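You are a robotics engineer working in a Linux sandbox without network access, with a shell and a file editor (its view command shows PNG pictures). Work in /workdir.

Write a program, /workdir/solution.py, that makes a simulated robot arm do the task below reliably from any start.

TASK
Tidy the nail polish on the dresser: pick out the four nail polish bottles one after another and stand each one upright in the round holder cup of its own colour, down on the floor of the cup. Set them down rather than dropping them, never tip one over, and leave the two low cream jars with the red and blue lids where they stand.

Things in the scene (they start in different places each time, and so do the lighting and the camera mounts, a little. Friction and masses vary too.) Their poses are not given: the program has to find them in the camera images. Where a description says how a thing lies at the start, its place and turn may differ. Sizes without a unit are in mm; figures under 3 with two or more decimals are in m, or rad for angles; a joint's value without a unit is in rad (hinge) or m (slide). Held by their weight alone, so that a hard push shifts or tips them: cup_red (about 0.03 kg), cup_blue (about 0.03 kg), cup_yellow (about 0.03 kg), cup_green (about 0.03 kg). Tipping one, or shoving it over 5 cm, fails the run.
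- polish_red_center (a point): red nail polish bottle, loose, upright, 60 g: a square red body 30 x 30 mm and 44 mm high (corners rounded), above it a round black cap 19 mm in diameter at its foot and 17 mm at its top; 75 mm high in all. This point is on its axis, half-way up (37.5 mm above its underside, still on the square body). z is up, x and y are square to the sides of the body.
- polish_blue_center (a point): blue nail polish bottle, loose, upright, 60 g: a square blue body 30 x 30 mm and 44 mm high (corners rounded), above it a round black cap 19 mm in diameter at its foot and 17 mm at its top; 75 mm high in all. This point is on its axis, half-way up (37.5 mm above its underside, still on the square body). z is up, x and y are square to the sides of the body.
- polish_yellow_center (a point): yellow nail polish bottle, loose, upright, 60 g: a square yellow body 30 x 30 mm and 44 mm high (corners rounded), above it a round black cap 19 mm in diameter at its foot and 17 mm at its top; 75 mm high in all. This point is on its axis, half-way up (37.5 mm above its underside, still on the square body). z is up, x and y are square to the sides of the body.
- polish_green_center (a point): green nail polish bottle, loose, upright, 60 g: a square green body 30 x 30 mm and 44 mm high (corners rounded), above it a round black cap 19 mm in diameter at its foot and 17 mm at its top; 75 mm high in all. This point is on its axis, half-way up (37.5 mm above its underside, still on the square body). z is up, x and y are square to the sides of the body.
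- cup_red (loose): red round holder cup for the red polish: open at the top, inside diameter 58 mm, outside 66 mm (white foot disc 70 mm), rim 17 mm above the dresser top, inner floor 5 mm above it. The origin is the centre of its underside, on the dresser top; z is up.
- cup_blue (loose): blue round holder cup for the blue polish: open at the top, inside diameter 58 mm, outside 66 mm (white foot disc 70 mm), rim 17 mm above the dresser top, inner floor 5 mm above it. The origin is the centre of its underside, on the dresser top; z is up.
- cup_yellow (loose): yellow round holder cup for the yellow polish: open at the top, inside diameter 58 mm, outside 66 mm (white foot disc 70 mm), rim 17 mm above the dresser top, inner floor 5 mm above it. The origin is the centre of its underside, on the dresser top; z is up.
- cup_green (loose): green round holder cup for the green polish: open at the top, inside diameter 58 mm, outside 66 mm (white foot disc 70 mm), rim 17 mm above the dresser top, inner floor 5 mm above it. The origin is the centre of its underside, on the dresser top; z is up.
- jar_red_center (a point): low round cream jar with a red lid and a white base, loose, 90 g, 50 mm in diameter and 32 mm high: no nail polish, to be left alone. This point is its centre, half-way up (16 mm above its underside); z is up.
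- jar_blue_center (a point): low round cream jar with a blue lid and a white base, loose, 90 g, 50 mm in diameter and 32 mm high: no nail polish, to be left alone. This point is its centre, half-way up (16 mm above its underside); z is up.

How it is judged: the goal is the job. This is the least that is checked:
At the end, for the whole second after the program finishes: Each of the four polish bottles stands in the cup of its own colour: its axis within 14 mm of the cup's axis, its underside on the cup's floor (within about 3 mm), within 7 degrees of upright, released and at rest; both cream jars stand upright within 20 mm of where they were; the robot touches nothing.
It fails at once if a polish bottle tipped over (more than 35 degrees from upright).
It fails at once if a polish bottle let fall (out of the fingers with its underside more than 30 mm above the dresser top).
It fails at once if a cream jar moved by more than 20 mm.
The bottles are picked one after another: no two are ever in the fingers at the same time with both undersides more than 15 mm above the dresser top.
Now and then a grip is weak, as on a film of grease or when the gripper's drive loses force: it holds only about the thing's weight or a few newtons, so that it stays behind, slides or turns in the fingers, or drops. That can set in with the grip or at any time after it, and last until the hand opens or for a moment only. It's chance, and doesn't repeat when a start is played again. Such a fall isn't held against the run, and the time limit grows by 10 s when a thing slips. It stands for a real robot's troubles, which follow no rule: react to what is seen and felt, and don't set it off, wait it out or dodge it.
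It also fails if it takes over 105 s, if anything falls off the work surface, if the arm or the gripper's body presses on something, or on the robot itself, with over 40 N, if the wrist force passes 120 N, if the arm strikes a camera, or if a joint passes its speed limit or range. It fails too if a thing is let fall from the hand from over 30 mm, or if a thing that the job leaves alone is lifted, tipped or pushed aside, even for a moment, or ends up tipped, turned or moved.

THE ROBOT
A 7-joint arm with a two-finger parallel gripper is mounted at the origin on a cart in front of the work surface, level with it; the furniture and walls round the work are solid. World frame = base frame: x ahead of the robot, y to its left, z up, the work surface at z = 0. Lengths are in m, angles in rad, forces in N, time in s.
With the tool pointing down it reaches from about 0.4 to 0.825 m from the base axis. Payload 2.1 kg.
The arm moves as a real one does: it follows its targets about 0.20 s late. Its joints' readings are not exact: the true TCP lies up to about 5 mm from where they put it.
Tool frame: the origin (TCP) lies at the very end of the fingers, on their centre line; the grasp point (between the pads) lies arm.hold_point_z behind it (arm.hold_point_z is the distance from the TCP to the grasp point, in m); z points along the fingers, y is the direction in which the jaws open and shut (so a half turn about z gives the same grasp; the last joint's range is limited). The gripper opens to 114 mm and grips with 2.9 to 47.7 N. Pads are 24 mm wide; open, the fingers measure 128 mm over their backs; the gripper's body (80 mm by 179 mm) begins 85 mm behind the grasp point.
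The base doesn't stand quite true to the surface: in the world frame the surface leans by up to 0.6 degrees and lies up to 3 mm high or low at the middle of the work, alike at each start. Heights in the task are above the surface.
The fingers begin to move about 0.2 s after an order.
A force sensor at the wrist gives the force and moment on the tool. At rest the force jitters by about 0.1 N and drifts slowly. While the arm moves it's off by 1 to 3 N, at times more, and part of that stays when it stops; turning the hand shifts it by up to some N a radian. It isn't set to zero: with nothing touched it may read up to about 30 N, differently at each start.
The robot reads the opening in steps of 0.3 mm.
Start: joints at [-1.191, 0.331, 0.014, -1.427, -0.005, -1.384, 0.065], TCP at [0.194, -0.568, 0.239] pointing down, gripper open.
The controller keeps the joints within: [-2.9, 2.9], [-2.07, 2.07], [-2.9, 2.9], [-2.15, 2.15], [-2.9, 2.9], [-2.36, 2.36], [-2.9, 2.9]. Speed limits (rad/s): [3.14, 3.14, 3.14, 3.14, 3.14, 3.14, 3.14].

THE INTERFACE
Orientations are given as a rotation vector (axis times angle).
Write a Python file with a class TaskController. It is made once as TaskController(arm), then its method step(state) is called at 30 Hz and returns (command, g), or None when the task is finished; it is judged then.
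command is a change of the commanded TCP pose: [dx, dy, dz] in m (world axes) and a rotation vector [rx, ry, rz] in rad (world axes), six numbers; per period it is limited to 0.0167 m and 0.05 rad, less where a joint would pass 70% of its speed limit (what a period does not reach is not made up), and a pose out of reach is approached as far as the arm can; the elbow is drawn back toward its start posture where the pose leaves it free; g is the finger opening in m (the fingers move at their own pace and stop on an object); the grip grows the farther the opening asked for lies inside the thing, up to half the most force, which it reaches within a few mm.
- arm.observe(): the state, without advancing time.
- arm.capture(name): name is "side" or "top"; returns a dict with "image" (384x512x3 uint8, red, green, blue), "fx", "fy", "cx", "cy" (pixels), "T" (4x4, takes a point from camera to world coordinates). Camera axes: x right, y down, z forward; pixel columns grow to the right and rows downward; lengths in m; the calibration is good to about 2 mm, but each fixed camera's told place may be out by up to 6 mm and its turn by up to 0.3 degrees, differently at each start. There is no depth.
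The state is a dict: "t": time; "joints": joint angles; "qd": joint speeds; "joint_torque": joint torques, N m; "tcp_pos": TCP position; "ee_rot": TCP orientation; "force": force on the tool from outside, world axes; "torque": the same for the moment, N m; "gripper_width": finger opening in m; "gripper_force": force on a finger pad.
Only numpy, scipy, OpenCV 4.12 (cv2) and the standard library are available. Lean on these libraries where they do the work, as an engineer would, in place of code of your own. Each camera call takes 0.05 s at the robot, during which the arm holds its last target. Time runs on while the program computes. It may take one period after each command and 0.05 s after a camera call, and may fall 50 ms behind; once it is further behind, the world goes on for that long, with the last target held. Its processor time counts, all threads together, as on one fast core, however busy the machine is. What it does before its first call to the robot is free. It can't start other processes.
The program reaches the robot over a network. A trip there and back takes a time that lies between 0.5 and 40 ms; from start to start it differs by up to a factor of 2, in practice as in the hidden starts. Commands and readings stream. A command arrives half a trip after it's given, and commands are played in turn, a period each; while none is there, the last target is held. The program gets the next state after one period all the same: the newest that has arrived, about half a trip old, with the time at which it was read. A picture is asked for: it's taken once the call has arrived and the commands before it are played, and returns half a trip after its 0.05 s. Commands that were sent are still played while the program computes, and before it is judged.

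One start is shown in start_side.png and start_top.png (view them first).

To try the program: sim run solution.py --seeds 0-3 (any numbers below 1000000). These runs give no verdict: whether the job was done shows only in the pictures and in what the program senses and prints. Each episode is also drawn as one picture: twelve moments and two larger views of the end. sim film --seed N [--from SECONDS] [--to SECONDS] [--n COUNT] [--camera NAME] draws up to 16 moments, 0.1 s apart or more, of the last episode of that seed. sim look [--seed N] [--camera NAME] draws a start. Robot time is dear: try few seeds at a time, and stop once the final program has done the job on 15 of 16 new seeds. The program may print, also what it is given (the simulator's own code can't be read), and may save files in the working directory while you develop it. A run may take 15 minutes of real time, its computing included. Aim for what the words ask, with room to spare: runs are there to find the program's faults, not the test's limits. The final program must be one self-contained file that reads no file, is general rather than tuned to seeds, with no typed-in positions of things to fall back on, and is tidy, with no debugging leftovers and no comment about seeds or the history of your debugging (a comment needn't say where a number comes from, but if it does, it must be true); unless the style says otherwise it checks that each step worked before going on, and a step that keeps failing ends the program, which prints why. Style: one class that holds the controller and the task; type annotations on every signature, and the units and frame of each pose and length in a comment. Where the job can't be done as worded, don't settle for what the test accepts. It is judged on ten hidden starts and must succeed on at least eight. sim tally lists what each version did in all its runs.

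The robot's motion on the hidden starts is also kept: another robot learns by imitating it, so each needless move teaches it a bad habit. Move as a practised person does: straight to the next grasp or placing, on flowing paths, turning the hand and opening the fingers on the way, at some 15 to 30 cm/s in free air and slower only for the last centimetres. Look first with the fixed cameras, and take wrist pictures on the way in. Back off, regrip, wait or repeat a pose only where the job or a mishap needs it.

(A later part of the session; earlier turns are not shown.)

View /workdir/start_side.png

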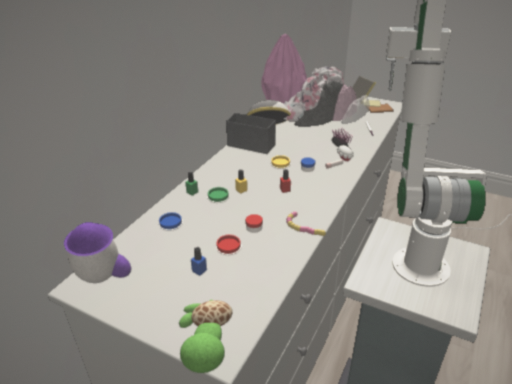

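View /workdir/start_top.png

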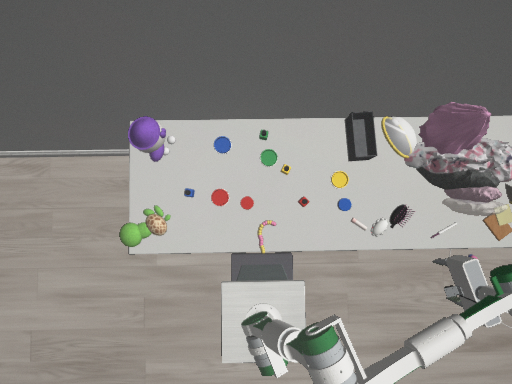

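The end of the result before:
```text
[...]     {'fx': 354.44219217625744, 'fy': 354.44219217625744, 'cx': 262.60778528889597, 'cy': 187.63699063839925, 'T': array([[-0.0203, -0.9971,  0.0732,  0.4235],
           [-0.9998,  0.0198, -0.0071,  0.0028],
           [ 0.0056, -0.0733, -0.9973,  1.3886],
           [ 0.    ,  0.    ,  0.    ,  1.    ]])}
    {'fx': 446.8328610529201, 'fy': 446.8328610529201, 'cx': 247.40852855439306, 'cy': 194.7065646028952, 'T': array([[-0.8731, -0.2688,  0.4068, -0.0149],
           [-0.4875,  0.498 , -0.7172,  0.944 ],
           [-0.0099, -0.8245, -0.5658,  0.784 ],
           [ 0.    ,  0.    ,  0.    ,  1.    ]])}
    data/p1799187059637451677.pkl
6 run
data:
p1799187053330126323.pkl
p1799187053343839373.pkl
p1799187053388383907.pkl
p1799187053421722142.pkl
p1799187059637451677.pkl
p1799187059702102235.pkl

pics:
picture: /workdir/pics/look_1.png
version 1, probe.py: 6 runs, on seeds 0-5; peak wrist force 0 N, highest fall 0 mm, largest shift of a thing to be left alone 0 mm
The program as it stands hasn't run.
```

```bash
cd /workdir; cat > v.py <<'E'
import pickle,glob,cv2,numpy as np
D=[pickle.load(open(f,'rb')) for f in sorted(glob.glob('data/p*.pkl'))]
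for n,(a,b,c,d),k in (('top',(105,265,140,400),3.5),('side',(110,320,100,380),3)):
    im=[cv2.resize(x[n]['image'][a:b,c:d,::-1],None,fx=k,fy=k,interpolation=cv2.INTER_CUBIC) for x in D]
    cv2.imwrite(f'pics/{n}.png',np.vstack([np.hstack(im[i:i+2]) for i in (0,2,4)]))
x=D[0]
print((x['top']['image'].astype(float)-x['top2']['image']).std())
cv2.imwrite('pics/z.png',np.vstack([cv2.resize(x['top']['image'][120:230,170:370,::-1],None,fx=8,fy=8,interpolation=0),cv2.resize(x['side']['image'][140:290,140:340,::-1],None,fx=8,fy=8,interpolation=0)]))
E
python3 v.py
```

View /workdir/pics/top.png

View /workdir/pics/side.png

View /workdir/pics/z.png

View /workdir/pics/look_1.png

```text
2.029754782267415
```

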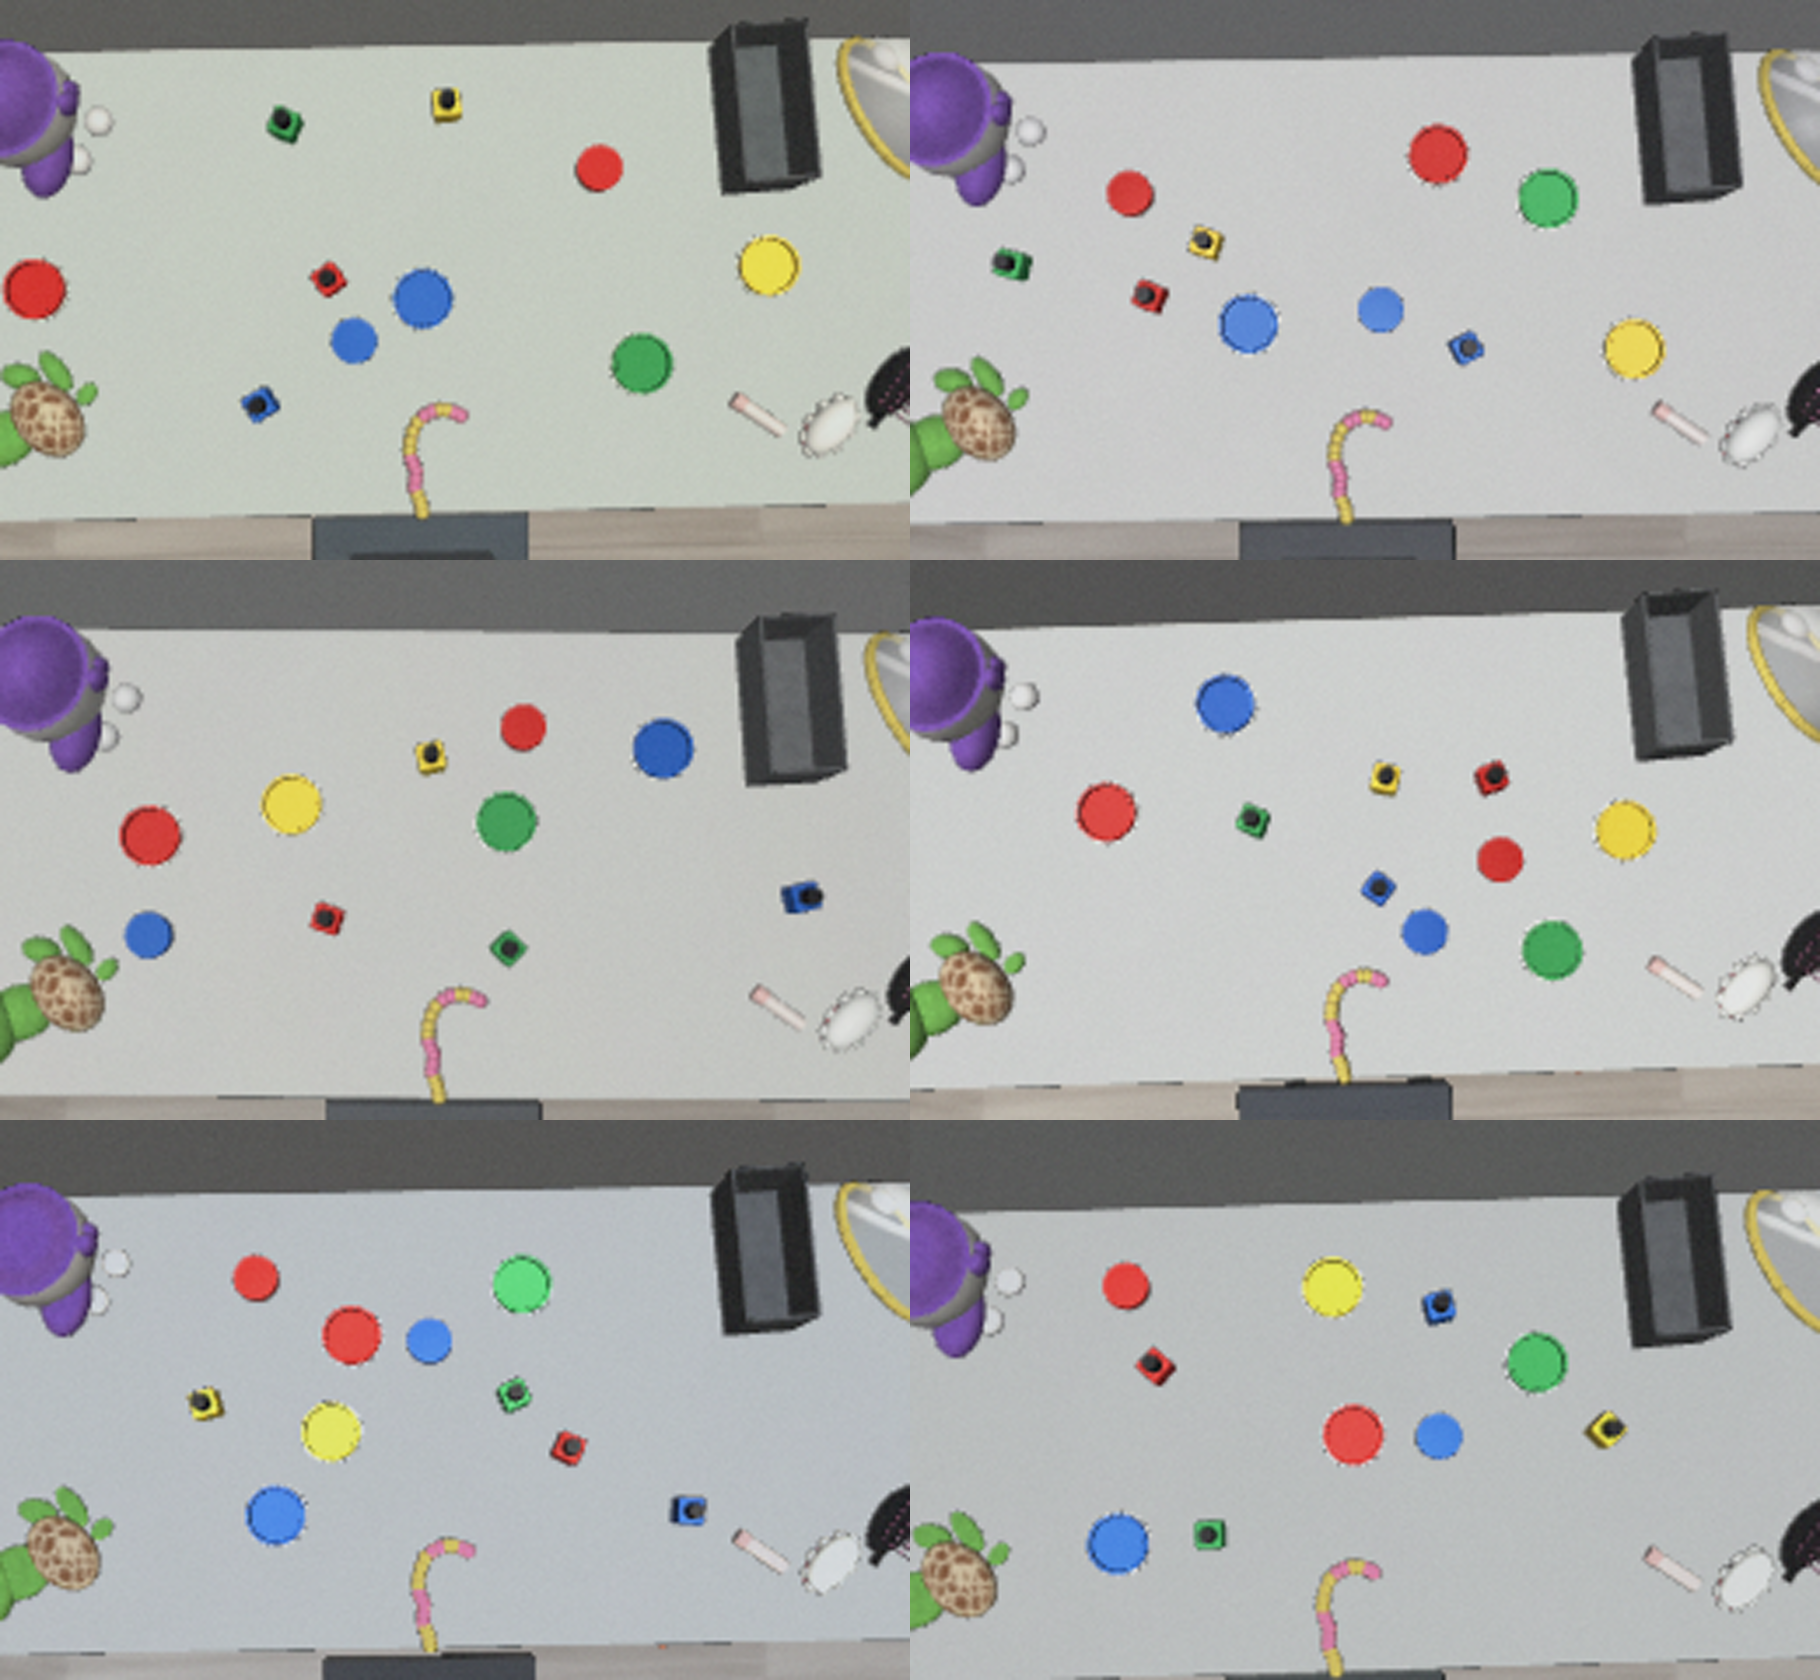

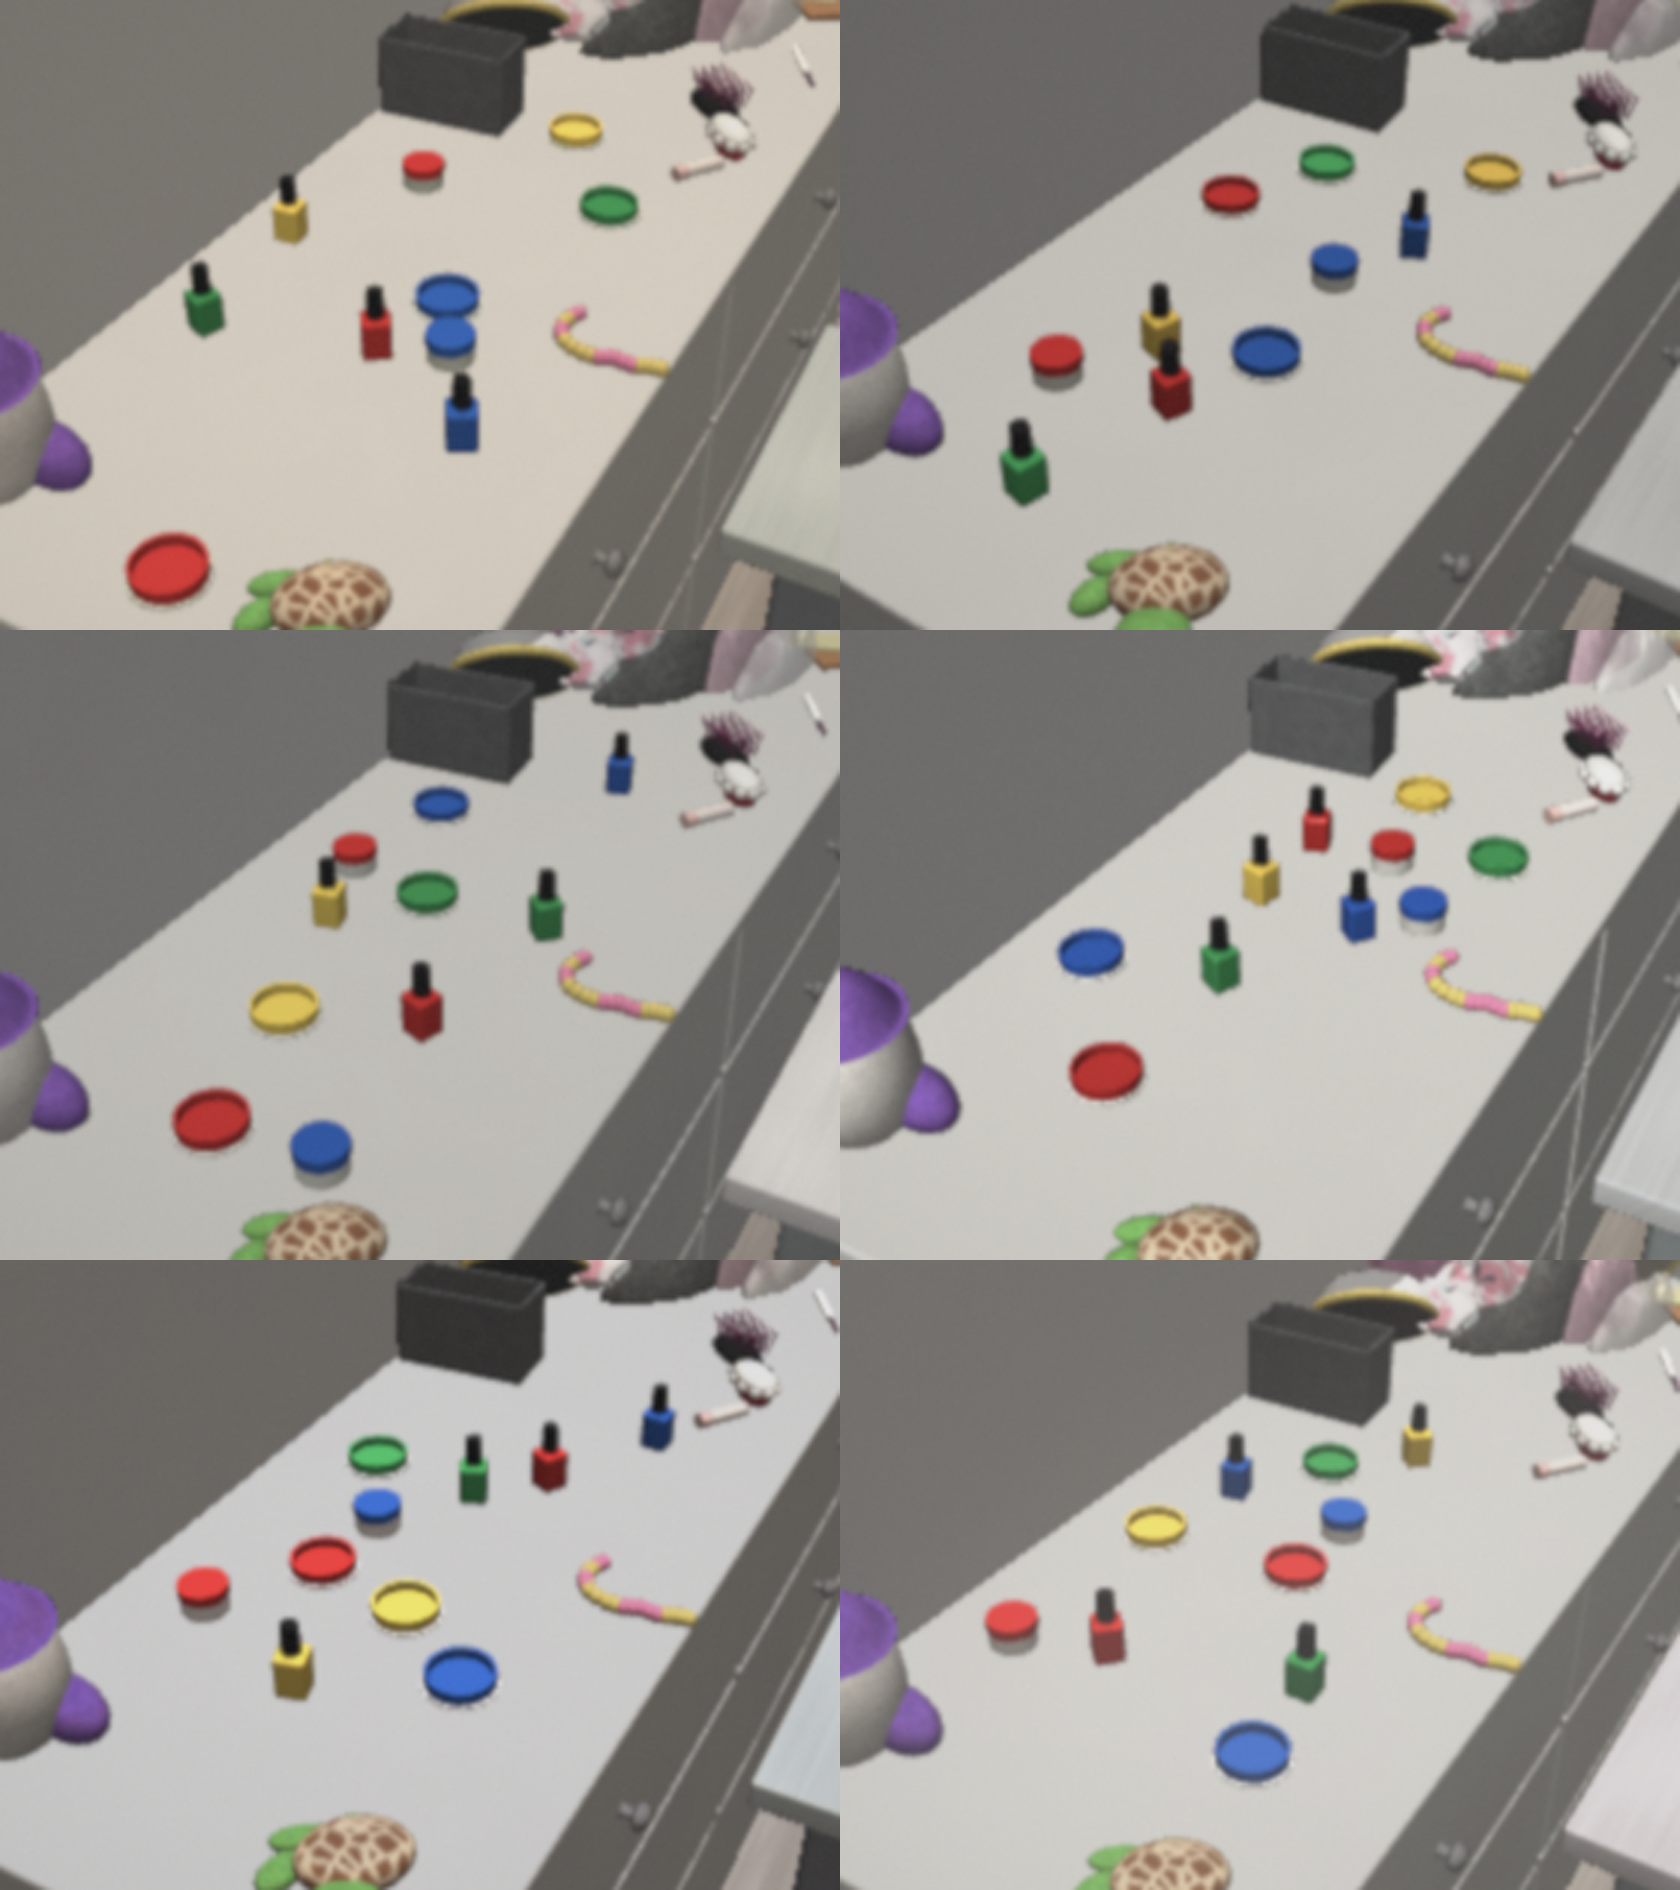

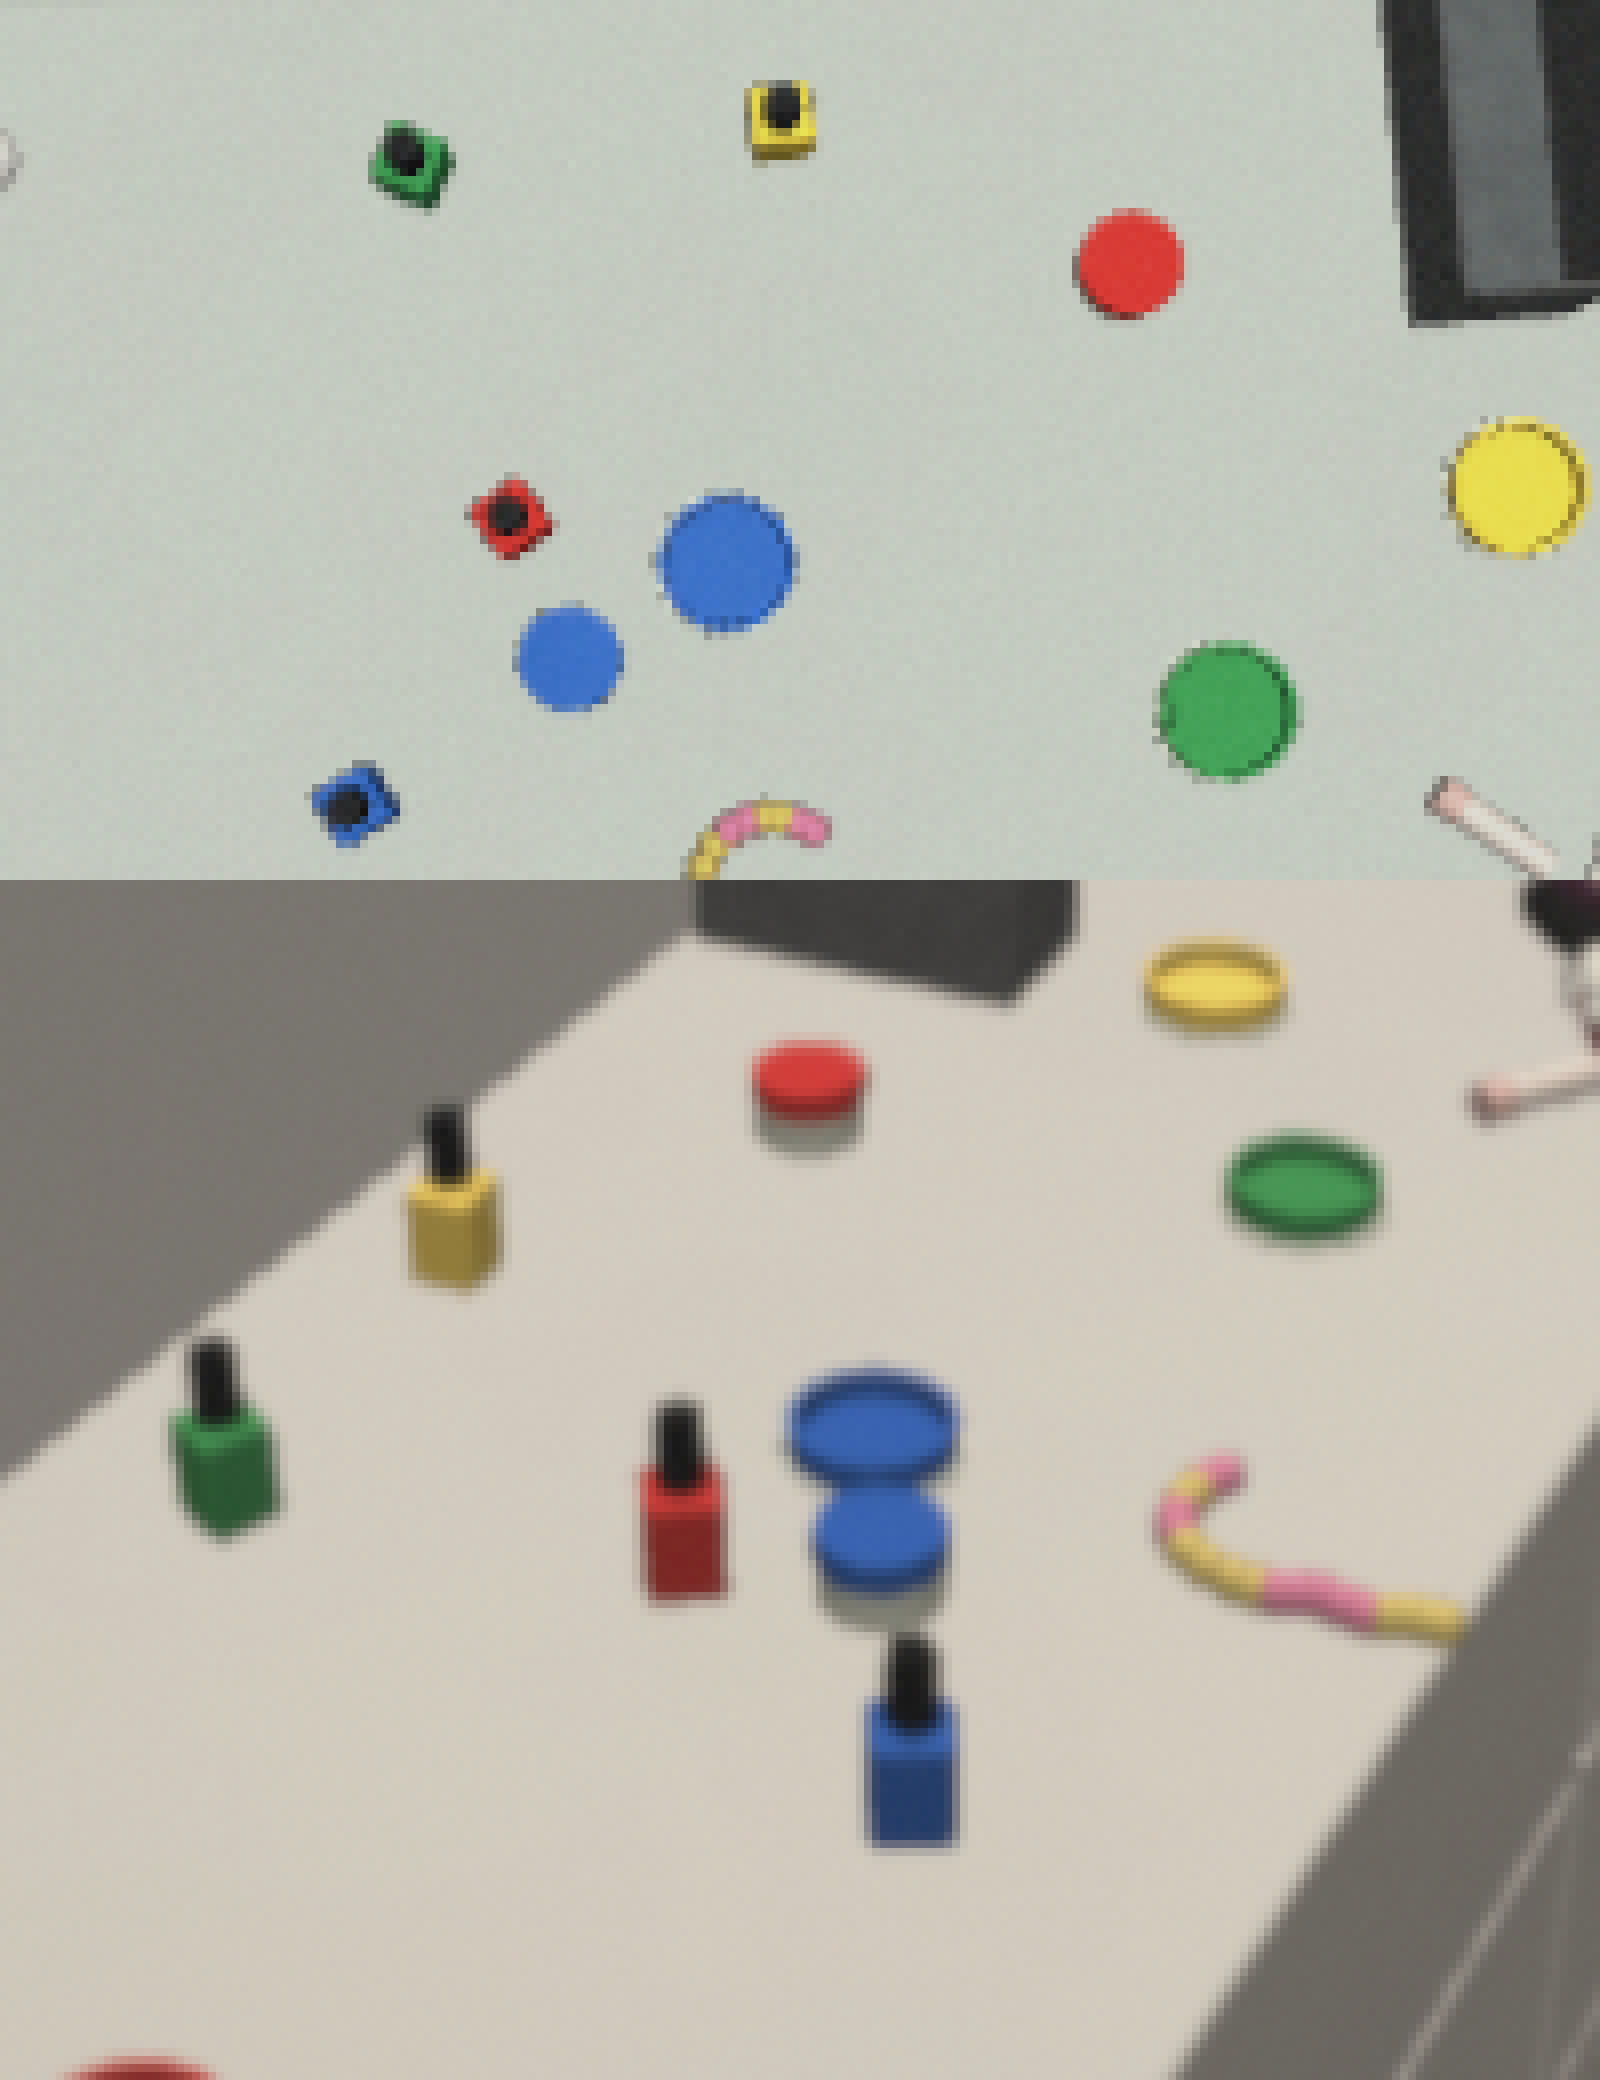

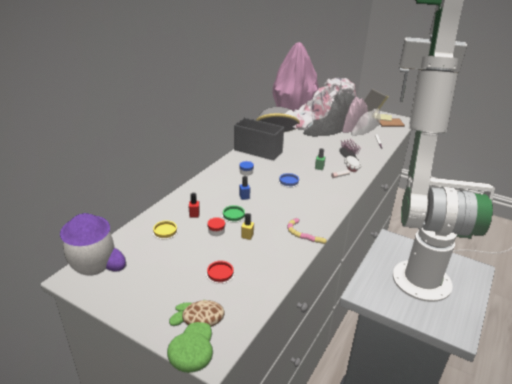

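```bash
cd /workdir; cat > vis.py <<'E'
import numpy as np, cv2
from scipy.special import expit
from scipy.optimize import least_squares
from scipy.spatial.transform import Rotation
HUES={'red':0,'yellow':25,'green':67,'blue':109}
def project(c,p):
    q=(np.asarray(p)-c['T'][:3,3])@c['T'][:3,:3]
    return q[...,:2]/q[...,2:]*[c['fx'],c['fy']]+[c['cx'],c['cy']]
def back(c,uv,z):
    d=c['T'][:3,:3]@[(uv[0]-c['cx'])/c['fx'],(uv[1]-c['cy'])/c['fy'],1]; o=c['T'][:3,3]
    return o+d*(z-o[2])/d[2]
A=np.linspace(0,2*np.pi,20,endpoint=False)
def ring(r,*zs): return np.vstack([np.c_[r*1.008*np.cos(A),r*1.008*np.sin(A),np.full(20,z)] for z in zs])
SQ=np.array([(15,-13),(15,13),(13,15),(-13,15),(-15,13),(-15,-13),(-13,-15),(13,-15)])*1e-3
def sq(*zs,i=slice(None)): return np.vstack([np.c_[SQ[i],np.full(len(SQ[i]),z)] for z in zs])
SH={'bottle':[sq(0,.044),sq(.044),np.vstack([ring(.0095,.044),ring(.0085,.075)])],
 'cup':[ring(.035,0,.003),ring(.033,.003,.017),ring(.033,.017),ring(.029,.017),ring(.029,.005)],
 'jar':[ring(.024,0,.022),ring(.025,.022,.032),ring(.025,.032)]}
def cover(c,pts,px,blur):
    h=cv2.convexHull(project(c,pts).astype(np.float32),returnPoints=False)[:,0]
    h=project(c,pts)[h]
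    e=np.roll(h,-1,0)-h; n=e[:,::-1]*[1,-1]/np.linalg.norm(e,axis=1)[:,None]
    return expit(-(n@px.T-(n*h).sum(1)[:,None]).max(0)/blur)
def place(p,pose):
    c,s=np.cos(pose[3]),np.sin(pose[3]); return p@np.array([[c,s,0],[-s,c,0],[0,0,1]])+pose[:3]
def balanced(c):
    g=np.array([(x,y,0) for x in np.linspace(.4,.7,12) for y in np.linspace(-.3,.3,20)])
    uv=project(c,g).round().astype(int)
    return (c['image']/np.median(c['image'][uv[:,1],uv[:,0]],axis=0)).astype(np.float32)
def fit(c,im,kind,pose,others=(),show=None,nfev=12):
    uv=project(c,place(np.vstack(SH[kind]),pose)); lo=np.floor(uv.min(0)-4).astype(int); hi=np.ceil(uv.max(0)+4).astype(int)
    px=np.mgrid[lo[0]:hi[0]+1,lo[1]:hi[1]+1].reshape(2,-1).T
    keep=cover(c,place(np.vstack(SH[kind]),pose),px,1)>expit(-4)
    for o in others: keep&=cover(c,o,px,1)<expit(-1.5)
    px=px[keep]; obs=im[px[:,1],px[:,0]].astype(float); pf=px.astype(float)
    def res(v):
        q=pose+[v[0]*1e-3,v[1]*1e-3,0,v[3]*.05 if kind=='bottle' else 0]; b=.4*np.exp(v[2]*.2)
        cov=[cover(c,place(p,q),pf,b) for p in SH[kind]]
        if kind=='cup': cov[4]=np.minimum(cov[4],cov[3])
        if kind=='bottle':
            view=c['T'][:2,3]-pose[:2]; k=int(np.round((np.arctan2(view[1],view[0])-pose[3])/(np.pi/2)))%4
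            cov.insert(1,cover(c,place(sq(0,.044,i=slice(2*k,2*k+2)),q),pf,b))
        acc=np.maximum.accumulate(cov[::-1],0)
        B=np.vstack([acc,np.ones(len(px))]).T
        B=np.diff(B,axis=1,prepend=0)
        B=B[:,:-1]
        col=np.linalg.solve(B.T@B+1e-2*np.eye(B.shape[1]),B.T@(obs-1))
        return (B@col+1-obs).ravel()
    r=least_squares(res,np.zeros(4 if kind=='bottle' else 3),loss='soft_l1',f_scale=.08,xtol=1e-3,ftol=1e-3,max_nfev=nfev,x_scale=3.)
    v=r.x
    return pose+[v[0]*1e-3,v[1]*1e-3,0,v[3]*.05 if kind=='bottle' else 0],np.sqrt(np.mean(r.fun**2)),.4*np.exp(v[2]*.2)
def blobs(c,im):
    hsv=cv2.cvtColor(im,cv2.COLOR_RGB2HSV)
    fg=(im.min(2)<.62).astype(np.uint8)
    n,lab,st,cen=cv2.connectedComponentsWithStats(fg,connectivity=4)
    out=[]
    for i in range(1,n):
        p=back(c,cen[i],.025)
        if not(30<st[i,4]<400 and .3<np.hypot(*p[:2])<.9 and p[0]>.2): continue
        h=hsv[lab==i]; 
        f={k:np.mean((h[:,1]>.35)&(abs((h[:,0]-2*v+180)%360-180)<20)) for k,v in HUES.items()}
        k=max(f,key=f.get)
        z=(p-c['T'][:3,3])@c['T'][:3,2]
        out.append((k,f[k],p,2*np.sqrt(st[i,4]/np.pi)*z/c['fx'],np.mean(h[:,2]<.4),np.median(h[:,0]),cen[i]))
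    return out
if __name__=='__main__':
  import pickle,glob,time
  np.set_printoptions(precision=1,suppress=True)
  for f in sorted(glob.glob('data/p*.pkl')):
    d=pickle.load(open(f,'rb')); t,s=d['top'],d['side']; it,is_=balanced(t),balanced(s); t0=time.time()
    O=[]
    for k,fr,p,dia,dark,hue,cen in blobs(t,it):
        if fr<.35: print('   rej',k,round(fr,2),p*1e3,round(dia*1e3),hue);continue
        kind='bottle' if dark>.1 else 'cup' if dia>.059 else 'jar'
        p=back(t,cen,{'bottle':.028,'cup':.01,'jar':.027}[kind]); p[2]=0
        r=min((fit(t,it,kind,np.r_[p,a]) for a in ((0,.52,1.05) if kind=='bottle' else (0,))),key=lambda r:r[1])
        O.append((k,kind,r,fr,dia,dark,hue))
    for o in O:
        k,kind,r,fr,dia,dark,hue=o
        oth=[place(np.vstack(SH[x[1]]),x[2][0]) for x in O if x is not o]
        q=fit(s,is_,kind,r[0],oth);q=fit(s,is_,kind,q[0],oth)
        print(f'{k:7}{kind:7}{fr:.2f} {dia*1e3:.0f} {dark:.2f} {hue:3.0f}',r[0][:2]*1e3,(q[0]-r[0])[:2]*1e3,'yaw %.1f %.1f rms %.3f %.3f blur %.2f %.2f'%(np.degrees(r[0][3]),np.degrees(q[0][3]),r[1],q[1],r[2],q[2]))
    print(time.time()-t0)
E
OMP_NUM_THREADS=1 python3 vis.py
```

```text
   rej red 0.0 [ 389.8 -509.5   25. ] 70 297.05493
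yellow bottle 0.67 38 0.22  49 [701.3 -29.8] [ 2.8 -8.8] yaw 6.3 16.9 rms 0.053 0.145 blur 0.20 0.81
green  bottle 0.57 38 0.36 135 [683.3 145.6] [ 0.3 -6.4] yaw -23.3 -33.3 rms 0.051 0.108 blur 0.22 0.53
red    jar    0.96 51 0.00   1 [ 628.8 -193.5] [-0.8 -4.9] yaw 0.0 0.0 rms 0.029 0.043 blur 0.24 0.49
yellow cup    0.99 65 0.00  53 [ 521.  -379.1] [ 0.7 -8.7] yaw 0.0 0.0 rms 0.039 0.022 blur 0.20 0.47
red    cup    0.99 67 0.00   1 [510.2 420.5] [-0.1 -4.5] yaw 0.0 0.0 rms 0.043 0.045 blur 0.25 0.69
red    bottle 0.73 36 0.19   2 [513.8 100.4] [ 2.  -7.9] yaw 35.1 33.1 rms 0.055 0.070 blur 0.23 0.44
blue   cup    1.00 64 0.00 219 [491.8  -0.7] [ 0.4 -5.8] yaw 0.0 0.0 rms 0.039 0.034 blur 0.25 0.58
blue   jar    0.99 49 0.00 220 [447.8  73.8] [ 1.2 -6.9] yaw 0.0 0.0 rms 0.033 0.041 blur 0.26 0.51
green  cup    0.95 65 0.00 135 [ 417. -237.] [ 1.2 -9.2] yaw 0.0 0.0 rms 0.032 0.033 blur 0.24 0.59
blue   bottle 0.70 36 0.24 220 [381.5 175.8] [  3.2 -10. ] yaw 31.5 30.8 rms 0.051 0.053 blur 0.22 0.45
yellow jar    0.80 30 0.00  45 [334.6   7.2] [-14.9   4. ] yaw 0.0 0.0 rms 0.127 0.111 blur 0.98 1.31
1.4805538654327393
   rej red 0.0 [ 394.1 -524.6   25. ] 70 300.00122
   rej blue 0.05 [ 229.8 -814.7   25. ] 38 329.7863
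red    cup    0.98 65 0.00   1 [ 664.5 -115. ] [1.4 1.1] yaw 0.0 0.0 rms 0.043 0.039 blur 0.19 0.59
green  cup    0.95 65 0.00 135 [ 613.9 -236.6] [ 1.6 -1.6] yaw 0.0 0.0 rms 0.042 0.033 blur 0.18 0.55
red    jar    0.96 51 0.00   1 [622.9 225.4] [0.1 6. ] yaw 0.0 0.0 rms 0.032 0.046 blur 0.25 0.52
yellow bottle 0.71 36 0.13  47 [568.2 142.7] [0.1 3.6] yaw -17.4 -29.4 rms 0.060 0.061 blur 0.22 0.47
green  bottle 0.62 39 0.42 137 [546.9 356. ] [1.2 4.1] yaw -15.7 -23.1 rms 0.056 0.074 blur 0.18 0.51
red    bottle 0.67 37 0.16   2 [510.  205.1] [3.1 0.4] yaw -23.2 -33.0 rms 0.053 0.063 blur 0.20 0.54
blue   jar    0.96 50 0.00 219 [491.7 -48.5] [1.2 1.4] yaw 0.0 0.0 rms 0.037 0.042 blur 0.21 0.50
blue   cup    1.00 63 0.00 219 [478.1  97.8] [1.3 2.4] yaw 0.0 0.0 rms 0.048 0.039 blur 0.22 0.59
yellow cup    0.98 66 0.00  51 [ 445.5 -328.5] [ 2.2 -4.6] yaw 0.0 0.0 rms 0.038 0.026 blur 0.17 0.50
blue   jar    0.64 35 0.01 220 [ 449.5 -139.4] [  7.4 -15.1] yaw 0.0 0.0 rms 0.133 0.234 blur 0.70 0.72
0.9992952346801758
   rej red 0.0 [ 394.8 -516.9   25. ] 69 294.26938
red    jar    0.96 51 0.00   1 [667.7 -91.6] [-0.   1.5] yaw 0.0 0.0 rms 0.032 0.084 blur 0.24 2.82
blue   cup    0.98 66 0.00 219 [ 647.6 -246.7] [-7.8  8.4] yaw 0.0 0.0 rms 0.038 0.121 blur 0.20 0.76
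yellow bottle 0.76 36 0.18  50 [635.2   8.8] [-15.8  15.8] yaw 11.7 22.0 rms 0.056 0.073 blur 0.21 0.48
yellow cup    1.00 64 0.00  53 [584.7 161.4] [-7.3  4.3] yaw 0.0 0.0 rms 0.034 0.077 blur 0.19 0.98
green  cup    0.96 64 0.00 135 [566.  -74.1] [-6.7  5.5] yaw 0.0 0.0 rms 0.035 0.077 blur 0.26 0.88
red    cup    0.99 66 0.00   1 [549.7 314.6] [-7.7  5. ] yaw 0.0 0.0 rms 0.042 0.090 blur 0.23 1.01
blue   bottle 0.63 41 0.23 220 [ 484.3 -393. ] [-10.6  19. ] yaw 14.4 17.1 rms 0.054 0.065 blur 0.22 0.41
red    bottle 0.77 35 0.20   2 [459.8 119.2] [-12.2  13. ] yaw 72.8 56.8 rms 0.043 0.086 blur 0.22 0.48
blue   jar    0.95 51 0.00 219 [441.7 311.6] [-15.2  12.8] yaw 0.0 0.0 rms 0.031 0.049 blur 0.26 0.60
green  bottle 0.66 34 0.25 136 [428.5 -74.7] [-10.4  13.2] yaw 45.4 36.1 rms 0.029 0.072 blur 0.20 0.44
1.2442512512207031
   rej red 0.0 [ 397.6 -516.6   25. ] 69 300.0036
   rej blue 0.02 [ 229.1 -756.8   25. ] 58 56.618065
   rej red 0.0 [ 219.4 -666.4   25. ] 36 173.84656
blue   cup    0.99 65 0.00 220 [687.3 120.7] [3.5 3. ] yaw 0.0 0.0 rms 0.046 0.079 blur 0.23 0.86
red    bottle 0.66 38 0.23   2 [ 593.1 -172.9] [-2.6 14.3] yaw 19.0 21.3 rms 0.056 0.069 blur 0.24 0.41
yellow bottle 0.74 35 0.21  49 [596.  -55.6] [-3.7 14.6] yaw -11.9 -6.4 rms 0.055 0.058 blur 0.22 0.46
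red    cup    0.97 65 0.00   2 [569.4 255.9] [2.8 3.1] yaw 0.0 0.0 rms 0.046 0.085 blur 0.21 0.90
yellow cup    1.00 65 0.00  51 [ 532.1 -321.8] [5.  1.3] yaw 0.0 0.0 rms 0.038 0.052 blur 0.18 0.81
green  bottle 0.58 36 0.28 134 [553.9  91.9] [-2.7 10.9] yaw -22.7 -33.9 rms 0.047 0.070 blur 0.22 0.47
red    jar    0.96 51 0.00   1 [ 502.3 -178.5] [-3.4 17.6] yaw 0.0 0.0 rms 0.027 0.045 blur 0.22 0.50
blue   bottle 0.70 34 0.21 222 [474.9 -44.2] [-0.9 12.2] yaw 51.9 41.7 rms 0.043 0.073 blur 0.19 0.44
blue   jar    0.99 49 0.00 220 [425.8 -93.3] [-2.7 16.9] yaw 0.0 0.0 rms 0.033 0.038 blur 0.27 0.48
green  cup    0.96 65 0.00 134 [ 401.3 -234.5] [-0.4 14.9] yaw 0.0 0.0 rms 0.035 0.039 blur 0.24 0.60
1.280165195465088
   rej red 0.0 [ 391.5 -516.    25. ] 70 302.57858
   rej yellow 0.05 [403.3 391.7  25. ] 69 96.364716
red    jar    0.94 52 0.00   3 [674.4 183.7] [-5.1  9.2] yaw 0.0 0.0 rms 0.028 0.048 blur 0.26 0.53
green  cup    0.99 63 0.00 133 [ 665.  -112.1] [-3.2  7.7] yaw 0.0 0.0 rms 0.045 0.042 blur 0.15 0.59
red    cup    0.99 65 0.00   3 [610.4  79.3] [-3.   7.1] yaw 0.0 0.0 rms 0.042 0.053 blur 0.20 0.61
blue   jar    0.96 50 0.00 217 [600.8  -6.9] [-3.6  7.8] yaw 0.0 0.0 rms 0.025 0.048 blur 0.23 0.53
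green  jar    0.62 36 0.09 132 [536.5 -96.5] [ 6.6 -8. ] yaw 0.0 0.0 rms 0.129 0.244 blur 0.69 0.70
yellow bottle 0.68 38 0.18  51 [535.9 241.1] [-3.7  4.4] yaw 15.3 23.5 rms 0.057 0.074 blur 0.21 0.49
yellow cup    1.00 63 0.00  58 [503.8 104.2] [-3.1  4.7] yaw 0.0 0.0 rms 0.046 0.041 blur 0.19 0.53
red    jar    0.71 36 0.07   3 [ 478.6 -154.3] [  5.9 -13. ] yaw 0.0 0.0 rms 0.144 0.222 blur 0.71 0.67
blue   cup    1.00 64 0.00 216 [412.2 166.5] [-3.   4.1] yaw 0.0 0.0 rms 0.043 0.052 blur 0.16 0.60
blue   bottle 0.67 37 0.25 219 [ 408.2 -287.4] [0.6 2.1] yaw -4.2 6.9 rms 0.068 0.073 blur 0.16 0.47
yellow jar    0.86 28 0.00  47 [344.4   1.7] [-14.6  -4. ] yaw 0.0 0.0 rms 0.114 0.123 blur 0.83 0.88
1.1147003173828125
   rej red 0.0 [ 387.6 -510.9   25. ] 70 294.19308
   rej yellow 0.01 [399.4 394.2  25. ] 70 97.519684
   rej blue 0.11 [ 228.3 -783.8   25. ] 28 331.14642
yellow cup    1.00 63 0.00  58 [675.3  -6.5] [0.1 4.6] yaw 0.0 0.0 rms 0.039 0.032 blur 0.20 0.48
red    jar    0.97 51 0.00   2 [681.1 216.2] [-3.   6.3] yaw 0.0 0.0 rms 0.035 0.038 blur 0.27 0.54
blue   bottle 0.64 38 0.21 218 [ 648.4 -121.2] [1.6 2.7] yaw 12.0 19.0 rms 0.054 0.055 blur 0.22 0.47
green  cup    0.97 64 0.00 134 [ 585.7 -227.2] [2.6 3.4] yaw 0.0 0.0 rms 0.042 0.035 blur 0.18 0.59
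red    bottle 0.73 36 0.23   2 [593.3 186.7] [-0.1  1.8] yaw 47.0 45.7 rms 0.054 0.061 blur 0.19 0.43
red    cup    1.00 63 0.00   2 [513.1 -24.2] [1.5 2.4] yaw 0.0 0.0 rms 0.043 0.036 blur 0.21 0.57
yellow bottle 0.71 38 0.25  54 [ 509.4 -295.8] [4.5 0.7] yaw 43.4 38.0 rms 0.052 0.050 blur 0.23 0.44
blue   jar    0.98 49 0.00 217 [ 508.1 -115.1] [1.9 2.4] yaw 0.0 0.0 rms 0.033 0.035 blur 0.22 0.49
blue   cup    0.99 64 0.00 217 [404.1 233.1] [ 0.5 -0.7] yaw 0.0 0.0 rms 0.050 0.043 blur 0.17 0.61
green  bottle 0.58 36 0.20 134 [411.1 132.7] [ 2.2 -1.5] yaw -1.4 9.7 rms 0.042 0.056 blur 0.11 0.47
yellow jar    1.00 26 0.00  48 [339.5   3.5] [-10.3  -7.2] yaw 0.0 0.0 rms 0.112 0.107 blur 0.89 0.97
1.3637146949768066
```

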